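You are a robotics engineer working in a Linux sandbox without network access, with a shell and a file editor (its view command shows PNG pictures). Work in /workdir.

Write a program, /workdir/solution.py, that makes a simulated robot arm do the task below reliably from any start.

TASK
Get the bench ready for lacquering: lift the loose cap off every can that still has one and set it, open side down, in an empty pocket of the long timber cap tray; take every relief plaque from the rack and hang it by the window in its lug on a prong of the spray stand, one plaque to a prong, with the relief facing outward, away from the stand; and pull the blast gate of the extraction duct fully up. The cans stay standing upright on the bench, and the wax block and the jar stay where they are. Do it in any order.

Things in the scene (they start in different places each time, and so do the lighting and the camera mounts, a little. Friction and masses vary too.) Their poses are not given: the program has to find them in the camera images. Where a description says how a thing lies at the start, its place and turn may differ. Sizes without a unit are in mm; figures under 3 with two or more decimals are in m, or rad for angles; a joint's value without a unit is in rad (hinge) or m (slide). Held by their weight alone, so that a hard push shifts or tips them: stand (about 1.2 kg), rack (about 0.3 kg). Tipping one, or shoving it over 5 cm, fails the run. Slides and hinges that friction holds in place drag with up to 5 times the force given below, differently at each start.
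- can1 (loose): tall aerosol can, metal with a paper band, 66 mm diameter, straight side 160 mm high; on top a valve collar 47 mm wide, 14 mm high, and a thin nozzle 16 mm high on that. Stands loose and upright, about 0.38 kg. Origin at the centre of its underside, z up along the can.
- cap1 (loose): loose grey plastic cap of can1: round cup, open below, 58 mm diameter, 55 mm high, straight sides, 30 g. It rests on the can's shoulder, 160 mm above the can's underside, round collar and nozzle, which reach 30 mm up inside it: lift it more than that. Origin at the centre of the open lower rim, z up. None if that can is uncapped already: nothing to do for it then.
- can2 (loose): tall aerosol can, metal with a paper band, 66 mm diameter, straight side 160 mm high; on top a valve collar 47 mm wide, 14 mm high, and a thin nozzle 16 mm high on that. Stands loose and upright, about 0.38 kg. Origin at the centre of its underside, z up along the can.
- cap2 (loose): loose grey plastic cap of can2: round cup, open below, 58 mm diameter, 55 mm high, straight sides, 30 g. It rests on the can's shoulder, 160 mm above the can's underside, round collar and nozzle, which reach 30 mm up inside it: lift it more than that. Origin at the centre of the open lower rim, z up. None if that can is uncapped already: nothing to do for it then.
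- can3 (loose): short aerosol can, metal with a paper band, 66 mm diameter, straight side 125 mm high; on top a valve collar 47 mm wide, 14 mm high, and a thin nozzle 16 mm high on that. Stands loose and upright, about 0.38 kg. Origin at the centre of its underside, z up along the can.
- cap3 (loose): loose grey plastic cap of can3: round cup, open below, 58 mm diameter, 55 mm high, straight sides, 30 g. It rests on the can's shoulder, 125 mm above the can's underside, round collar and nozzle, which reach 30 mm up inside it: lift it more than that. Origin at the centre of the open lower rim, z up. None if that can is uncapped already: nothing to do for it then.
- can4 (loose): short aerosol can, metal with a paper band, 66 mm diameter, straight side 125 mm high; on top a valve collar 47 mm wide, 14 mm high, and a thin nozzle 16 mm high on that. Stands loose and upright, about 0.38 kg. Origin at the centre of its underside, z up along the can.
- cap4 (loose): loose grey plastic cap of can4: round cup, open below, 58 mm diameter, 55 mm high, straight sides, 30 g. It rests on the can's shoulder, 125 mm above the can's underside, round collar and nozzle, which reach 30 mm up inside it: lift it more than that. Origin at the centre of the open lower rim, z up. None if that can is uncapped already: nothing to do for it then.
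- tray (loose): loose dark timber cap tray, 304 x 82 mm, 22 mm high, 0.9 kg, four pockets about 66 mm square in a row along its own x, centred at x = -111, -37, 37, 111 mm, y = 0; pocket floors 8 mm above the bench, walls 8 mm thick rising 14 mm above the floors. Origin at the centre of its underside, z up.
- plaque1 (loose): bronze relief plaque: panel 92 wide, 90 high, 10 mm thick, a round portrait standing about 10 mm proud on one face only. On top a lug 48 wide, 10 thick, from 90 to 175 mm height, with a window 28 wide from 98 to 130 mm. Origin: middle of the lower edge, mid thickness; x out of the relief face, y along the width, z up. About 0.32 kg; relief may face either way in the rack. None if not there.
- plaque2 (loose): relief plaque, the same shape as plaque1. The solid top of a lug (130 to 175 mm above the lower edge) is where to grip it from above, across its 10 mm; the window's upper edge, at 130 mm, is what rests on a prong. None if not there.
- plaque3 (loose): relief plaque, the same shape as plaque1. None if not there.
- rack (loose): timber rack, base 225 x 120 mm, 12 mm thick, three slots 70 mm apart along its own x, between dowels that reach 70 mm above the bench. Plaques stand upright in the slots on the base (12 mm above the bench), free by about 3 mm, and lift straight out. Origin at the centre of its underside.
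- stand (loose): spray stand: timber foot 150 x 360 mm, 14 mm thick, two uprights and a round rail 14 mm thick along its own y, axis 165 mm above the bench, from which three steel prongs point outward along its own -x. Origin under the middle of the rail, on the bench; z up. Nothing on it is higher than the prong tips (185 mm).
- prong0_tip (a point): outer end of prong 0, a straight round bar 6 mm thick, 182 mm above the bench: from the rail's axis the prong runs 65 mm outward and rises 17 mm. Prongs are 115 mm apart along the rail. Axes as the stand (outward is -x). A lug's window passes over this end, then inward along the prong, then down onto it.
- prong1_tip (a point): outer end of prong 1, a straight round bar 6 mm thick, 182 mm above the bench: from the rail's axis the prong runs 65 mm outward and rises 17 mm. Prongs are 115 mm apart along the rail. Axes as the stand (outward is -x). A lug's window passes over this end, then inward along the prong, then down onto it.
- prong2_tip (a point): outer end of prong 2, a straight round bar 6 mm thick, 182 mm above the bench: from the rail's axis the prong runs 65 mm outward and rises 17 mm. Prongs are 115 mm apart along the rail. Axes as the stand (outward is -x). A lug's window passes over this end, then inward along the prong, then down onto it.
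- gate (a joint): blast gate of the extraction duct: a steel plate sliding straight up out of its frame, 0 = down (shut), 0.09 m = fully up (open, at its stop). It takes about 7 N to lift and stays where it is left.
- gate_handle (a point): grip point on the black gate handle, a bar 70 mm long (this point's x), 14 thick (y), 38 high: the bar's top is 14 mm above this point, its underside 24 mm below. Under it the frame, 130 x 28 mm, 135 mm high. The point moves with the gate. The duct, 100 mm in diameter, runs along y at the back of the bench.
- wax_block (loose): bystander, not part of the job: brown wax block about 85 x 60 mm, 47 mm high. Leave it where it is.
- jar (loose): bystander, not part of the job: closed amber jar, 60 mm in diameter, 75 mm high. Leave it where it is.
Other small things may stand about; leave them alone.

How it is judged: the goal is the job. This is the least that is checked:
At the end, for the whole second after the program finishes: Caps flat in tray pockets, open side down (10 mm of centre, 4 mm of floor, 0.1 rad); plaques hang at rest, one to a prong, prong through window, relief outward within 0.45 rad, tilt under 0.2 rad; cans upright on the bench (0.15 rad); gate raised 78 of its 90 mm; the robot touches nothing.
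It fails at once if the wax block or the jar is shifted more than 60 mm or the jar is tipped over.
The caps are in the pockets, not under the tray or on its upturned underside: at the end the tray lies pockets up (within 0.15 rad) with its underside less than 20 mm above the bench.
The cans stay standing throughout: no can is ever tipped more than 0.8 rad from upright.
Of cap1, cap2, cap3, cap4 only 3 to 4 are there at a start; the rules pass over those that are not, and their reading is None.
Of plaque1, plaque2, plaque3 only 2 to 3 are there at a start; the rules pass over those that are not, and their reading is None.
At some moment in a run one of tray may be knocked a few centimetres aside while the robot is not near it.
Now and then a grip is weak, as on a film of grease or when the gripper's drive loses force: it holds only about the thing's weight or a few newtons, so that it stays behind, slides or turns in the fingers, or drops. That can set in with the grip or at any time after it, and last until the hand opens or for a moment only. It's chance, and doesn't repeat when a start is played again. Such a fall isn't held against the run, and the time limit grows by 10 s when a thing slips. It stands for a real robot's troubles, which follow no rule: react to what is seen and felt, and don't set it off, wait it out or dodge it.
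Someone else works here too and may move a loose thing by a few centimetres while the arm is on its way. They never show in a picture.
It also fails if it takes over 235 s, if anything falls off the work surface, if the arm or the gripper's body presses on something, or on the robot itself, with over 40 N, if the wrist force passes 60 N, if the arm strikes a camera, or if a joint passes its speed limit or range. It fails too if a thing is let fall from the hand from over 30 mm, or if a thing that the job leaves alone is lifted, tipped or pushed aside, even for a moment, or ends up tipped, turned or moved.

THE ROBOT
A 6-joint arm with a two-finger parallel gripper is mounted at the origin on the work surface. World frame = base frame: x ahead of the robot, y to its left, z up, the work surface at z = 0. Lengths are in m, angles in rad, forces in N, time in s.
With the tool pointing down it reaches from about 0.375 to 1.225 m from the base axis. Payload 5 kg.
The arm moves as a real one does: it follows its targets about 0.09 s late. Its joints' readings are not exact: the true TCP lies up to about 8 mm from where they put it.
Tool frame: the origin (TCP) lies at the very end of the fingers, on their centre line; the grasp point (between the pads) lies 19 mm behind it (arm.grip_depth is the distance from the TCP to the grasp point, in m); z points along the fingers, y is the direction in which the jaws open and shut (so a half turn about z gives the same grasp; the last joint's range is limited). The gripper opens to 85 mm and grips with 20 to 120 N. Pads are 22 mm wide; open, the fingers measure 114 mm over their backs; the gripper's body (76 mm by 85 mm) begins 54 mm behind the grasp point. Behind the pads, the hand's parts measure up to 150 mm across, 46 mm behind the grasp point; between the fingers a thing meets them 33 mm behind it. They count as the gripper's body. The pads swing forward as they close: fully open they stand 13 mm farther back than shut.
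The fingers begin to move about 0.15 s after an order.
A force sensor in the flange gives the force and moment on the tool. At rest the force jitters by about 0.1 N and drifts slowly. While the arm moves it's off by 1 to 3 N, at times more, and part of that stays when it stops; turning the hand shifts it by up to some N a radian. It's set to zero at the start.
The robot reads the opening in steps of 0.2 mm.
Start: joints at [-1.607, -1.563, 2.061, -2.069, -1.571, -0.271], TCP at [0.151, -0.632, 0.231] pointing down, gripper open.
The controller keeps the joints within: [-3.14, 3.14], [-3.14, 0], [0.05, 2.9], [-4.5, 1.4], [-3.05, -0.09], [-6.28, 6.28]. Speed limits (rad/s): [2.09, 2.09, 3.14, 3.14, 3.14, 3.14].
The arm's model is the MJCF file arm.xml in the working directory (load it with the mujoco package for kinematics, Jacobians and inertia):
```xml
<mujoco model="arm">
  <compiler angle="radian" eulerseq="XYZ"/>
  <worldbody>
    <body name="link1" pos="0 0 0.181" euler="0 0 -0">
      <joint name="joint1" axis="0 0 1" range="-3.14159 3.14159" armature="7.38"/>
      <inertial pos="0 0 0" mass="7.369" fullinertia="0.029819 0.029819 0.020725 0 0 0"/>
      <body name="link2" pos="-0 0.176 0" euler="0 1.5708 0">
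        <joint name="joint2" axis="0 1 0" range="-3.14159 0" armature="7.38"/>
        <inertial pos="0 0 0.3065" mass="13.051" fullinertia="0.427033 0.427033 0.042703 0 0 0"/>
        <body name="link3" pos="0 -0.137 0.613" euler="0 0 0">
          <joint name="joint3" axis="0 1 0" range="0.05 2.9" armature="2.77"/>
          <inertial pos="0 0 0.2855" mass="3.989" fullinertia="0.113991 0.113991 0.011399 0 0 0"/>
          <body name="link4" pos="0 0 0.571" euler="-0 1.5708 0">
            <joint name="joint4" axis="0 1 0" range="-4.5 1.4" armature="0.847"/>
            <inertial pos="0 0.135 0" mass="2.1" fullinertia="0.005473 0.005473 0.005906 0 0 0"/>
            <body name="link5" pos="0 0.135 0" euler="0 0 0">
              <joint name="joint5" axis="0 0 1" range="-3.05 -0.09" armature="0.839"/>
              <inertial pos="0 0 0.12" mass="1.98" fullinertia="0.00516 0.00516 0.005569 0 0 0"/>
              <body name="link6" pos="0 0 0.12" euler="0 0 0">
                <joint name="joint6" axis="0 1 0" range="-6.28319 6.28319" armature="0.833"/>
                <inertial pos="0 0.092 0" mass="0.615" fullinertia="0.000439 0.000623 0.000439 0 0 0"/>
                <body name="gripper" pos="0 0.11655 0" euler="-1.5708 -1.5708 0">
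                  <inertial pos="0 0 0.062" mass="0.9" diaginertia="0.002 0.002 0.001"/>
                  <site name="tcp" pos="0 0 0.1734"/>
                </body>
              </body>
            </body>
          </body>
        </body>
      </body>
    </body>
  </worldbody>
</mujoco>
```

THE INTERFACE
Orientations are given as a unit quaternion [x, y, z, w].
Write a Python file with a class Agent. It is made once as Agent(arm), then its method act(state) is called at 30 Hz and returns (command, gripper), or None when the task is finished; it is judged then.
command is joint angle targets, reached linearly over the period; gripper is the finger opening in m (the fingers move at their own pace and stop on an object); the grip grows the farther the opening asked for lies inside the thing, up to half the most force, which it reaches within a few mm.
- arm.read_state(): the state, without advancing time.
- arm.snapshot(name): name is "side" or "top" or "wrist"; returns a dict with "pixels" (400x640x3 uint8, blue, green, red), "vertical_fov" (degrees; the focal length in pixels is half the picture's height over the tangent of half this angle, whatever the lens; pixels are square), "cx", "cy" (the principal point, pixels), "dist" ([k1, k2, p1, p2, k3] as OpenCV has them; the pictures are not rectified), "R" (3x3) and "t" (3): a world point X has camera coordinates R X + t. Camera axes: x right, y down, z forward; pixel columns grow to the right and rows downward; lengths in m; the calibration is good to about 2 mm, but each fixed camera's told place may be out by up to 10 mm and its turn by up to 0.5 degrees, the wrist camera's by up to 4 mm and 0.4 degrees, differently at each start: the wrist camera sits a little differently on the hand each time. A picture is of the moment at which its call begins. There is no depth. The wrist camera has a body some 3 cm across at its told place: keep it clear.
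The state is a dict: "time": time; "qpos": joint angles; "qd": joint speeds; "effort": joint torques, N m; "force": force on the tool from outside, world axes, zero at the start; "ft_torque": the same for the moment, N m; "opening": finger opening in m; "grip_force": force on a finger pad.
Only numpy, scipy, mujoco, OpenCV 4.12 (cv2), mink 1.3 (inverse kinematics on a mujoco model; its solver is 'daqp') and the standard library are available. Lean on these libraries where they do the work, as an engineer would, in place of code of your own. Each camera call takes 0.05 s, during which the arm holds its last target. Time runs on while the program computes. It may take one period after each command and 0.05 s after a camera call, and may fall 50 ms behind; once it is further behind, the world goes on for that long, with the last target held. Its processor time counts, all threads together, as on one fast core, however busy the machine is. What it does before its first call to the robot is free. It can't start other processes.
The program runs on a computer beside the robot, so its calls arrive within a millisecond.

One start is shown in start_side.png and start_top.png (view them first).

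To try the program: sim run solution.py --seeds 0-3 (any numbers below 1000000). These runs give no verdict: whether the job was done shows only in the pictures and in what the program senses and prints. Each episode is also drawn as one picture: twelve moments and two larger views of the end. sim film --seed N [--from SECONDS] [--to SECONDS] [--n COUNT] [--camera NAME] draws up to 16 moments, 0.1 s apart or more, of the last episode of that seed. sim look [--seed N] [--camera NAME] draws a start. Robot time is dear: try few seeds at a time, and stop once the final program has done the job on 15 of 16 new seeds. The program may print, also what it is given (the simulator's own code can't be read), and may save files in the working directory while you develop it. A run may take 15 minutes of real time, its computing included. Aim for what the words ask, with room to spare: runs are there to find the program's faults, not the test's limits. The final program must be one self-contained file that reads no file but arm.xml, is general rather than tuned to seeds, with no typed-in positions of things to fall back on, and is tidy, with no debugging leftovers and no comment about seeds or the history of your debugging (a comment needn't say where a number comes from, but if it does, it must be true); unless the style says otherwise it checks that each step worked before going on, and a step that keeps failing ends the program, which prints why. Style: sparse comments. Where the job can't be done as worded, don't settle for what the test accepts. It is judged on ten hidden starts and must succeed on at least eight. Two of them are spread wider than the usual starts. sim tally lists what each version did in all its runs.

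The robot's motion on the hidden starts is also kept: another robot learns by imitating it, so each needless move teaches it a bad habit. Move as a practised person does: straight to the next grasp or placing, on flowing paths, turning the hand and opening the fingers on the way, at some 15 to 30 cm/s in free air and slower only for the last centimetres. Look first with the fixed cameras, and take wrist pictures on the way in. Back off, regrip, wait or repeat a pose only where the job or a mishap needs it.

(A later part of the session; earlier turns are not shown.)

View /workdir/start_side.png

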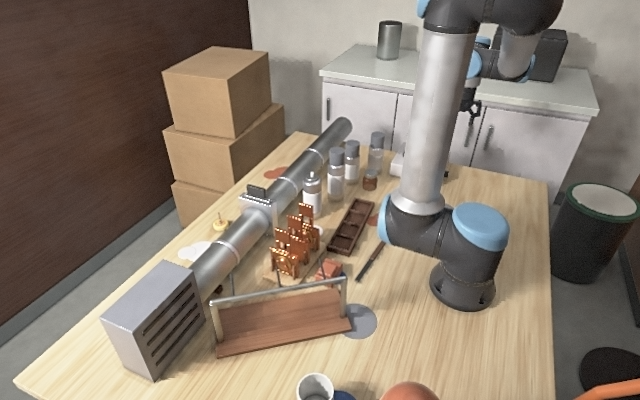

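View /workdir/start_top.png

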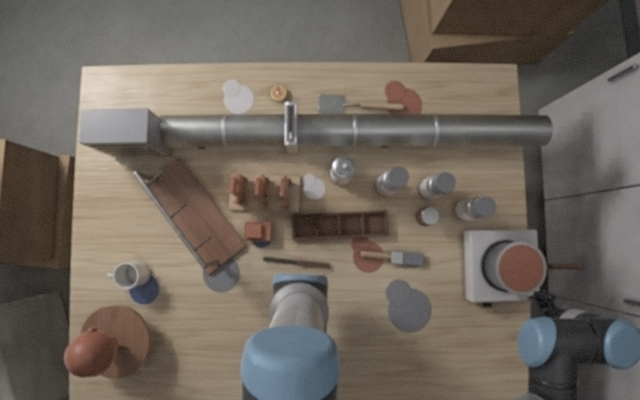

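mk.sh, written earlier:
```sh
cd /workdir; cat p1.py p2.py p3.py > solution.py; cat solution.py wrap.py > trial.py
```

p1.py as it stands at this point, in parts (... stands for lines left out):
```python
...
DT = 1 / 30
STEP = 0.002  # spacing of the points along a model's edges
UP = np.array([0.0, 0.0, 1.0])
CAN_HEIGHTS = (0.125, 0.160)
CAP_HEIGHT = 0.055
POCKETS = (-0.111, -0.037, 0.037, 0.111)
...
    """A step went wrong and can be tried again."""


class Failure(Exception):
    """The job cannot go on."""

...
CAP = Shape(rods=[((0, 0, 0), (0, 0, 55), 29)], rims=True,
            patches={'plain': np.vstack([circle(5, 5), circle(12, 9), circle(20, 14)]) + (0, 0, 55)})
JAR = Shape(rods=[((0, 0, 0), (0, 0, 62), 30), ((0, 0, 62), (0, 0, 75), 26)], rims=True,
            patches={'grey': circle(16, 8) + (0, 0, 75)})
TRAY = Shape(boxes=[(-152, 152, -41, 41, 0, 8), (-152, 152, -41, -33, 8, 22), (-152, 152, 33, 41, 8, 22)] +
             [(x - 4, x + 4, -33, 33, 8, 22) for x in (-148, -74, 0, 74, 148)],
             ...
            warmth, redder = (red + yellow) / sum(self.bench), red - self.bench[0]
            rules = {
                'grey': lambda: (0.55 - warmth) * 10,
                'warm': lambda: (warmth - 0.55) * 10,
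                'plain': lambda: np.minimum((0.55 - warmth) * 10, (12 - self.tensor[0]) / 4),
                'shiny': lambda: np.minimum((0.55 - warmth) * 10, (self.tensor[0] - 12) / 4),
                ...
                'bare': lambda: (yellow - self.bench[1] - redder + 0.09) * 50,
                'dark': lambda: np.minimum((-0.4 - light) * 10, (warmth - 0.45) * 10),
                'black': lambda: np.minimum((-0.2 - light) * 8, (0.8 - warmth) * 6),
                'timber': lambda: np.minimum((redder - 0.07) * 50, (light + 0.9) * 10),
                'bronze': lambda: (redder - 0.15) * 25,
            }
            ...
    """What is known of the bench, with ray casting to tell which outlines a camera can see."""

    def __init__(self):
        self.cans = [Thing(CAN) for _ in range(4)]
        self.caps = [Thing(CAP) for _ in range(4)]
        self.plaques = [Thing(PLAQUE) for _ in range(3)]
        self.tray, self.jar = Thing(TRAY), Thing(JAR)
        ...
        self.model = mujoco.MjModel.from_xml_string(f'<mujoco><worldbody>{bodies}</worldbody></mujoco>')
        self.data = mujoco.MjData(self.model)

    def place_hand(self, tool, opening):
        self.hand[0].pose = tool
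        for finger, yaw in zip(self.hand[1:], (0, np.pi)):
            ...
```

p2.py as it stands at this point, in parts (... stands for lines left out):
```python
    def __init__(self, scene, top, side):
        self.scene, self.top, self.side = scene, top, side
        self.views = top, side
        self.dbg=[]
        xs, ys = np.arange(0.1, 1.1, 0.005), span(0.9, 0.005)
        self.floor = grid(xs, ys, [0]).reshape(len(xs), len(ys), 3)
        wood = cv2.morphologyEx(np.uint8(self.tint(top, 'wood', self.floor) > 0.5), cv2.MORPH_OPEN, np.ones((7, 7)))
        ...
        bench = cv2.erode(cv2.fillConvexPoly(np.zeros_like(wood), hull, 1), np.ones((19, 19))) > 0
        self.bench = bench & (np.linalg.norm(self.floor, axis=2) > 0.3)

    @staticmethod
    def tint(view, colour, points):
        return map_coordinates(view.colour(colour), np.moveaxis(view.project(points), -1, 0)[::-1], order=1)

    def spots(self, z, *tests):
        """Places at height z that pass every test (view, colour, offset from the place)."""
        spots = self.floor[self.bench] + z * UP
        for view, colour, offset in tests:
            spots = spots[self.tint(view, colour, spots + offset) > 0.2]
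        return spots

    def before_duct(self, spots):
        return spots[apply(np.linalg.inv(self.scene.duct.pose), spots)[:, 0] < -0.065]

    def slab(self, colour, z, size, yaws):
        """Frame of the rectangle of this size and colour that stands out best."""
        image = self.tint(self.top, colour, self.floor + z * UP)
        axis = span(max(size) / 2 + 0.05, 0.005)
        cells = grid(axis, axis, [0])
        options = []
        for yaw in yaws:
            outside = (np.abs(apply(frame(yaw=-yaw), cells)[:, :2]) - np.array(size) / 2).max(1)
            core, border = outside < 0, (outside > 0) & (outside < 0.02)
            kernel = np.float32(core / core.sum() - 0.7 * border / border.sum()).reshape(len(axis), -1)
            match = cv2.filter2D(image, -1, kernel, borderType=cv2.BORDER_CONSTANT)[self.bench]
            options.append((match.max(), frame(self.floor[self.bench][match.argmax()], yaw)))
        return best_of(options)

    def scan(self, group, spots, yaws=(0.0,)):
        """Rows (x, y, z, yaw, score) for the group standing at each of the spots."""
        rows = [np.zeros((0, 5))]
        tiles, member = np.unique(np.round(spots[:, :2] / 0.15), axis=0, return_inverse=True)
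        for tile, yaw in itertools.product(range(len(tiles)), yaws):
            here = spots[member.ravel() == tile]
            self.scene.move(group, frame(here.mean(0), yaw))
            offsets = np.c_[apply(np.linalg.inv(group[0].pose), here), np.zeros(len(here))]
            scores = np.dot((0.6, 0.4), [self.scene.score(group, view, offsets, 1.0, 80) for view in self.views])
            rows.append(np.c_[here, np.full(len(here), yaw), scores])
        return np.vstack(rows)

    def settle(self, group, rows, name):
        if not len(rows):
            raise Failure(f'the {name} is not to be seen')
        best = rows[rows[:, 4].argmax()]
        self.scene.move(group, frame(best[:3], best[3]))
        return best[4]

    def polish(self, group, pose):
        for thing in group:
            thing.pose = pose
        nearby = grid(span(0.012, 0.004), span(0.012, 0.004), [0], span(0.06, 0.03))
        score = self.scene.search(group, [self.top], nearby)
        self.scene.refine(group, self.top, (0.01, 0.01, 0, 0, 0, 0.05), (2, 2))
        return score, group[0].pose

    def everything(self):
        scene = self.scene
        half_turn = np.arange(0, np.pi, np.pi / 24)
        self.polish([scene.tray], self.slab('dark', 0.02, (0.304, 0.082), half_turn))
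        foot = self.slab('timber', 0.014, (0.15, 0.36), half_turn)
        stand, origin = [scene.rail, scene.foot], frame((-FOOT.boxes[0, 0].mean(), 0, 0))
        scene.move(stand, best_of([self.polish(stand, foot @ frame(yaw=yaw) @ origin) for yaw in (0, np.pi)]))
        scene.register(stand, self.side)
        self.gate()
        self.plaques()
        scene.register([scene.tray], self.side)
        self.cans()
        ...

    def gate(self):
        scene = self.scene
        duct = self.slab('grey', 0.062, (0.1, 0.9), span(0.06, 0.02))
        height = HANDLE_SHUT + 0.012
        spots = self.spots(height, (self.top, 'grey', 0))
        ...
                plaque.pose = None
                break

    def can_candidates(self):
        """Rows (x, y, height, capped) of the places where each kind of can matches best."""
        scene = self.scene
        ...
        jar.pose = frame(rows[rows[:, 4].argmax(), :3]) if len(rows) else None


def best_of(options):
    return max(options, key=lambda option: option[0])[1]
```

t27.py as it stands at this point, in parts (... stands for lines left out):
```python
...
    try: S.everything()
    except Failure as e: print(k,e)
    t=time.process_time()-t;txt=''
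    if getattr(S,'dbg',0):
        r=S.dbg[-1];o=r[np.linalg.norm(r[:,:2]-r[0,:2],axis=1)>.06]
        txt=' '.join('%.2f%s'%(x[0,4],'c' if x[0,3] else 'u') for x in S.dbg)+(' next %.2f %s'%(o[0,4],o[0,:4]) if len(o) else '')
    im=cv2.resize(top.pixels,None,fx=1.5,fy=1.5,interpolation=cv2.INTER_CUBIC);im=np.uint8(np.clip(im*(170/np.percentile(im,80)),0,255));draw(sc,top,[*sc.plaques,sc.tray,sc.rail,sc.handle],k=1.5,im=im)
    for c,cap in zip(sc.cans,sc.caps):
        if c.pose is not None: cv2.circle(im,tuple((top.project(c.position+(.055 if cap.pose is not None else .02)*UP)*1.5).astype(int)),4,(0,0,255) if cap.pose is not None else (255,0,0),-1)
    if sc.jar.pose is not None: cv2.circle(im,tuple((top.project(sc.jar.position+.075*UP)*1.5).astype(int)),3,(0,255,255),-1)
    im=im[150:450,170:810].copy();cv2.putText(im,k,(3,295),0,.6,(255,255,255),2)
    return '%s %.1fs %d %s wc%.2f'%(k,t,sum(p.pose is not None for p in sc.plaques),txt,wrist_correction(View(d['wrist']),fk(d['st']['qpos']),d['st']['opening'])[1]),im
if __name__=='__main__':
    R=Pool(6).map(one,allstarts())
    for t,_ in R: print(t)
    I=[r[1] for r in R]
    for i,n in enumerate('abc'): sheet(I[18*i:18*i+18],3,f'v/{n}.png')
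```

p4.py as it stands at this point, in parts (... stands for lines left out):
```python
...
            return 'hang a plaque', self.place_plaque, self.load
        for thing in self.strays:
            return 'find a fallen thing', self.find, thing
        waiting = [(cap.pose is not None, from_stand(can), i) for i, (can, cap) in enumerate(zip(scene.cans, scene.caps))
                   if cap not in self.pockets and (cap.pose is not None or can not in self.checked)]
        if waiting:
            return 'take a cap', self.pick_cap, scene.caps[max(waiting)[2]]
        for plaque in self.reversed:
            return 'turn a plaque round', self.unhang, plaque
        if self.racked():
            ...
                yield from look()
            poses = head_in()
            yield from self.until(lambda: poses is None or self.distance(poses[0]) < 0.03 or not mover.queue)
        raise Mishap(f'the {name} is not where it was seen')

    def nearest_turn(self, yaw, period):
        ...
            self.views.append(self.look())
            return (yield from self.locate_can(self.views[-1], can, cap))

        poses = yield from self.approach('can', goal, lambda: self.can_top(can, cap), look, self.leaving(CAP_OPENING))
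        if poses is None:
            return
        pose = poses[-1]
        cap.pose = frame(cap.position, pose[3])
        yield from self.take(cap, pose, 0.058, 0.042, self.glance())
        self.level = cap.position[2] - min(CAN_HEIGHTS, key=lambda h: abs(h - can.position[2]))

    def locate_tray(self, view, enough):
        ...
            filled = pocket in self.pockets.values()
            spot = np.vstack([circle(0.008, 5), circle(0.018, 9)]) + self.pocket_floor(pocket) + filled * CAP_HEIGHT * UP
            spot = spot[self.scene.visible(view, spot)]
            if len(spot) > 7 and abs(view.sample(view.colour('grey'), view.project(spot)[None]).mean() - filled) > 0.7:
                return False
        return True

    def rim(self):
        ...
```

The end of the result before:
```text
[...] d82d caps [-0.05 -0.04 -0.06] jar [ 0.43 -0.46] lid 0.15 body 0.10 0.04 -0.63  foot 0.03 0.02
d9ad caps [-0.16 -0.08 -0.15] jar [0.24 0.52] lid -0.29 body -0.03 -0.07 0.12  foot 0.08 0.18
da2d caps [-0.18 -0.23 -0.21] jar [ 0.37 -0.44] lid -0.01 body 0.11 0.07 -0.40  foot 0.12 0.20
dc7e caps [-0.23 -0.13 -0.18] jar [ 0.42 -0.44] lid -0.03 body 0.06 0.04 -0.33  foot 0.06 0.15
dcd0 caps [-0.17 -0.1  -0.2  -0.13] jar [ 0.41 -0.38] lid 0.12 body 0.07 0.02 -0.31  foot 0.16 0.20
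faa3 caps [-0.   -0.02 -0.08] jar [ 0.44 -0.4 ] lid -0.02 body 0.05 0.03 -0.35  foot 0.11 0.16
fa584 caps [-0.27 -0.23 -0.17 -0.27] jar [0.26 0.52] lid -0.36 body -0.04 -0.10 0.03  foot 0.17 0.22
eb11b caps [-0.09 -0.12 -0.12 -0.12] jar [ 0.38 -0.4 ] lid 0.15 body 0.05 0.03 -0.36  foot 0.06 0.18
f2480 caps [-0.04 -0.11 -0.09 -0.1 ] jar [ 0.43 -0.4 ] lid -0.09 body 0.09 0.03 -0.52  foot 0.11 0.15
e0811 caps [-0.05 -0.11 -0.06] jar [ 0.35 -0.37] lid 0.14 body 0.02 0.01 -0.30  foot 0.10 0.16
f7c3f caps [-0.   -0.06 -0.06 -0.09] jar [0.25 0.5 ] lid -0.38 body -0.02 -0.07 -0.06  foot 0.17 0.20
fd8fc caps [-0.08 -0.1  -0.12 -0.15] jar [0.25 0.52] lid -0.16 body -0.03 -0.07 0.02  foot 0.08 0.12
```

```bash
cd /workdir && python - <<'E'
def rep(a,b):
    global s
    assert s.count(a)==1,(s.count(a),a)
    s=s.replace(a,b)
def cut(a,b,new):
    global s
    i=s.index(a);j=s.index(b,i);s=s[:i]+new+s[j:]
s=open('p1.py').read()
rep("(redder - 0.07) * 50","(redder - 0.055) * 50")
rep("""                'warm': lambda""","""                'dull': lambda: (0.22 - light) * 30,
                'warm': lambda""")
rep("""            patches={'grey': circle(16, 8) + (0, 0, 75)})""","""            patches={'grey': circle(16, 8) + (0, 0, 75), 'dark': circle(30, 16) + (0, 0, 35)})""")
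rep("""        self.cans = [Thing(CAN) for _ in range(4)]
        self.caps = [Thing(CAP) for _ in range(4)]""","""        self.cans = [Thing(CAN) for _ in range(CANS + 1)]  # one more for a doubtful sighting
        self.caps = [Thing(CAP) for _ in self.cans]""")
rep("CAN_HEIGHTS = (0.125, 0.160)","CANS, CAN_HEIGHTS = 4, (0.125, 0.160)")
rep("""    def place_hand(""","""    def forget(self, can):
        cap = self.caps.pop(self.cans.index(can))
        self.cans.remove(can)
        can.pose = cap.pose = None

    def place_hand(""")
open('p1.py','w').write(s)
s=open('p2.py').read()
rep("def slab(self, colour, z, size, yaws):","def slab(self, views, colour, z, size, yaws):")
rep("image = self.tint(self.top, colour, self.floor + z * UP)","image = np.mean([self.tint(view, colour, self.floor + z * UP) for view in views], 0)")
rep("self.slab('dark'","self.slab([self.top], 'dark'");rep("self.slab('timber'","self.slab(self.views, 'timber'");rep("self.slab('grey'","self.slab([self.top], 'grey'")
rep("        self.dbg=[]\n","        self.dbg=[]\n")
cut("    def can_candidates(","def best_of",'''    @staticmethod
    def peaks(rows):
        for _ in range(7):
            if len(rows):
                best = rows[rows[:, 4].argmax(), :3]
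                rows = rows[np.linalg.norm(rows[:, :2] - best[:2], axis=1) > 0.04]
                yield best

    def match(self, group, position, heights):
        """Stand a round thing at a place and score it; what other things hide of it counts neither way."""
        for thing in group:
            thing.pose = frame(position)
        total = 0
        for view, weight in zip(self.views, (0.6, 0.4)):
            near = position + 0.035 * unit((view.eye - position) * (1, 1, 0))
            seen = self.scene.visible(view, near + np.outer(np.linspace(*heights, 9), UP)).mean() ** 0.5
            score = self.scene.score(group, view, grid(span(0.003, 0.003), span(0.006, 0.003), [0], [0]), 1.0).max()
            total += weight * (seen * score + (1 - seen) * 0.55)
        return total

    def can_candidates(self):
        scene = self.scene
        can, cap = scene.cans[0], scene.caps[0]
        for height, capped in itertools.product(CAN_HEIGHTS, (True, False)):
            can.pose = cap.pose = None
            lid = (CAP_HEIGHT if capped else 0.014) * UP
            tests = [(self.top, 'grey', -0.06 * UP), (self.side, 'grey', lid)] + [(self.top, 'dull', lid)] * capped
            spots = self.spots(height, *tests, *[(self.top, 'grey', lid + offset) for offset in circle(0.015, 4)])
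            spots = spots[self.side.contains(self.side.project(spots * (1, 1, 0)))]
            spots = spots[scene.visible(self.side, spots + 0.06 * UP)]
            can.pose, cap.pose = frame(), frame() if capped else None
            for position in self.peaks(self.scan([can, cap][:1 + capped], self.before_duct(spots))):
                yield position, capped

    def cans(self):
        """Places the cans one by one, best first, so that each hides what lies behind it from the rest."""
        scene = self.scene
        candidates = list(self.can_candidates())

        def match(position, capped):
            cap.pose = None
            return self.match([can, cap][:1 + capped], position, (-0.11, 0.05))

        for can, cap in list(zip(scene.cans, scene.caps)):
            score = match(*max(candidates, key=lambda c: match(*c))) if candidates else 0
            self.dbg.append('%.2f'%score+('c' if cap.pose is not None else 'u'))
            if can in scene.cans[CANS:] and score < 0.56:
                scene.forget(can)
            elif not candidates:
                raise Failure('a can is not to be seen')
            else:
                candidates = [c for c in candidates if np.linalg.norm((c[0] - can.position)[:2]) > 0.06]

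    def jar(self):
        jar = self.scene.jar
        jar.pose = frame()
        spots = self.spots(0, *[(self.top, 'grey', 0.075 * UP + offset) for offset in circle(0.012, 4)])
        spots = spots[cdist(spots[:, :2], [can.position[:2] for can in self.scene.cans[:CANS]]).min(1) > 0.06]
        spots = spots[self.tint(self.top, 'grey', spots[:, None] + circle(0.045, 12) + 0.075 * UP).mean(1) < 0.5]
        options = [(self.match([jar], position, (0.01, 0.075)), jar.pose)
                   for position in self.peaks(self.scan([jar], self.before_duct(spots)))]
        jar.pose = best_of(options) if options else None


''')
open('p2.py','w').write(s)
s=open('t27.py').read()
cut("    if getattr(S,'dbg',0):","    im=cv2.resize","    txt=' '.join(S.dbg)\n")
rep("im=im[150:450,170:810].copy()","im=im[170:450,170:810].copy();im=cv2.resize(im,None,fx=.75,fy=.75,interpolation=cv2.INTER_AREA)")
rep("(3,295)","(3,205)")
rep("for i,n in enumerate('abc'): sheet(I[18*i:18*i+18],3,f'v/{n}.png')","for i,n in enumerate('ab'): sheet(I[28*i:28*i+28],4,f'v/{n}.png')")
open('t27.py','w').write(s)
s=open('p4.py').read()
rep("""            if len(spot) > 7 and abs(view.sample(view.colour('grey'), view.project(spot)[None]).mean() - filled) > 0.7:
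                return False
""","""            if len(spot) > 7:
                grey = np.median(view.sample(view.colour('grey'), view.project(spot)[None]))
                if grey < 0.3 if filled else grey > 0.97:
                    return False
""")
rep("""        waiting = [(cap.pose is not None, from_stand(can), i) for i, (can, cap) in enumerate(zip(scene.cans, scene.caps))
                   if cap not in self.pockets and (cap.pose is not None or can not in self.checked)]
        if waiting:
            return 'take a cap', self.pick_cap, scene.caps[max(waiting)[2]]
""","""        unchecked = [can for can in scene.cans if can not in self.checked]
        if len(unchecked) == 1 and len(scene.cans) > CANS:
            scene.forget(unchecked[0])
        waiting = [(i < CANS, cap.pose is not None, from_stand(can), i)
                   for i, (can, cap) in enumerate(zip(scene.cans, scene.caps))
                   if cap not in self.pockets and (cap.pose is not None or can not in self.checked)]
        if waiting:
            return 'take a cap', self.pick_cap, scene.caps[max(waiting)[-1]]
""")
rep("""        poses = yield from self.approach('can', goal, lambda: self.can_top(can, cap), look, self.leaving(CAP_OPENING))
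""","""        try:
            poses = yield from self.approach('can', goal, lambda: self.can_top(can, cap), look, self.leaving(CAP_OPENING))
        except NotSeen:
            if len(self.scene.cans) > CANS and can not in self.checked:
                self.scene.forget(can)
            raise
""")
rep("raise Mishap(f'the {name} is not where it was seen')","raise NotSeen(f'the {name} is not where it was seen')")
open('p4.py','w').write(s)
s=open('p1.py').read()
rep("class Failure(","class NotSeen(Mishap):\n    pass\n\n\nclass Failure(")
open('p1.py','w').write(s)
E
sh mk.sh; python t27.py | paste - - -
```

View /workdir/v/a.png

View /workdir/v/b.png

```text
s0 4.0s 3 0.83c 0.79c 0.77c 0.71u 0.53c wc0.57	s1 3.7s 3 0.73c 0.72c 0.71u 0.65c 0.47c wc0.61	s2 3.5s 2 0.84c 0.81c 0.78c 0.77c 0.48c wc0.60
s3 3.3s 2 0.82c 0.74u 0.74c 0.73c 0.45c wc0.51	s4 3.6s 2 0.82c 0.76c 0.75c 0.70c 0.46c wc0.56	s5 3.4s 2 0.79u 0.78c 0.77c 0.70c 0.44c wc0.55
s6 4.2s 3 0.76c 0.74c 0.72c 0.60u 0.49u wc0.51	s7 3.8s 2 0.80c 0.76c 0.77c 0.66c 0.51u wc0.51	s8 3.4s 2 0.84c 0.83c 0.77c 0.76c 0.44c wc0.53
s9 3.9s 3 0.74c 0.68c 0.67c 0.61c 0.45c wc0.50	s10 3.8s 2 0.72c 0.67c 0.67c 0.60u 0.45c wc0.66	s11 3.2s 3 0.75c 0.70c 0.62c 0.61c 0.42c wc0.60
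048d 3.6s 3 0.77c 0.75u 0.73c 0.68c 0.48c wc0.57	0583 3.6s 2 0.87c 0.76c 0.75u 0.69c 0.43u wc0.52	08ba 3.3s 2 0.83c 0.80c 0.77u 0.76c 0.54u wc0.64
0a4b 3.8s 2 0.75c 0.74c 0.72c 0.72c 0.54u wc0.53	10db 3.9s 3 0.79c 0.76c 0.67c 0.62u 0.56u wc0.54	17f9 3.3s 2 0.78c 0.77c 0.75c 0.72c 0.55u wc0.53
2386 3.4s 3 0.79c 0.76c 0.70c 0.74c 0.45c wc0.52	2a70 3.0s 2 0.88c 0.85c 0.84c 0.82c 0.63c wc0.56	2b90 3.3s 2 0.83c 0.79c 0.76c 0.69c 0.60u wc0.52
3ae0 3.1s 2 0.82c 0.75c 0.73c 0.72u 0.49c wc0.58	458c 2.8s 2 0.80c 0.71c 0.71c 0.68c 0.47u wc0.62	5918 3.4s 3 0.81c 0.76c 0.72u 0.63c 0.52u wc0.55
61e7 3.2s 3 0.81c 0.77c 0.70c 0.69c 0.61u wc0.53	6911 2.8s 2 0.74c 0.68c 0.62c 0.65u 0.43u wc0.59	6c53 3.5s 2 0.80c 0.76c 0.73c 0.71u 0.51c wc0.57
6f1e 3.7s 2 0.74c 0.73c 0.71c 0.63c 0.46u wc0.50	73f6 3.0s 2 0.80c 0.78c 0.77c 0.77c 0.43c wc0.58	7f5a 3.7s 3 0.83u 0.83c 0.79c 0.76c 0.48c wc0.61
8165 3.9s 2 0.75c 0.74c 0.72c 0.72u 0.45u wc0.57	842b 3.2s 2 0.71c 0.68c 0.64c 0.63u 0.43u wc0.54	877b 4.0s 3 0.74c 0.67c 0.65u 0.64c 0.46c wc0.52
8afc 3.0s 3 0.81c 0.80c 0.77c 0.72u 0.70c wc0.57	9a37 2.8s 2 0.83c 0.77c 0.75c 0.71c 0.59u wc0.52	a50a 3.3s 3 0.75c 0.67c 0.66c 0.64c 0.51c wc0.58
be5e 3.3s 3 0.89c 0.76c 0.75c 0.72c 0.50u wc0.55	beba 3.4s 3 0.84c 0.79c 0.75c 0.63c 0.47u wc0.49	c447 3.2s 3 0.81c 0.78u 0.75c 0.69c 0.49c wc0.52
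c971 3.0s 2 0.79c 0.75c 0.73c 0.66c 0.45c wc0.57	d055 3.2s 2 0.79c 0.75c 0.70c 0.58c 0.39c wc0.62	d77b 3.4s 3 0.82c 0.79c 0.74c 0.67c 0.55c wc0.55
d82d 2.9s 3 0.83c 0.82c 0.78u 0.75c 0.54u wc0.68	d9ad 3.5s 3 0.80c 0.70u 0.68c 0.66c 0.57u wc0.68	da2d 3.1s 3 0.78c 0.74u 0.70c 0.68c 0.37c wc0.65
dc7e 3.3s 3 0.81c 0.81c 0.78u 0.63c 0.58c wc0.66	dcd0 3.0s 3 0.83c 0.81c 0.74c 0.71c 0.45c wc0.50	faa3 3.3s 2 0.74u 0.72c 0.70c 0.65c 0.50c wc0.64
fa584 3.7s 2 0.74c 0.74c 0.67c 0.66c 0.57u wc0.54	eb11b 3.6s 3 0.72c 0.71c 0.62c 0.64c 0.50u wc0.64	f2480 3.6s 3 0.80c 0.77c 0.75c 0.69c 0.46c wc0.68
e0811 2.9s 2 0.78c 0.77u 0.71c 0.71c 0.47c wc0.54	f7c3f 3.4s 3 0.83c 0.78c 0.75c 0.71c 0.39u wc0.55	fd8fc 3.1s 2 0.87c 0.86c 0.70c 0.64c 0.51c wc0.57
```

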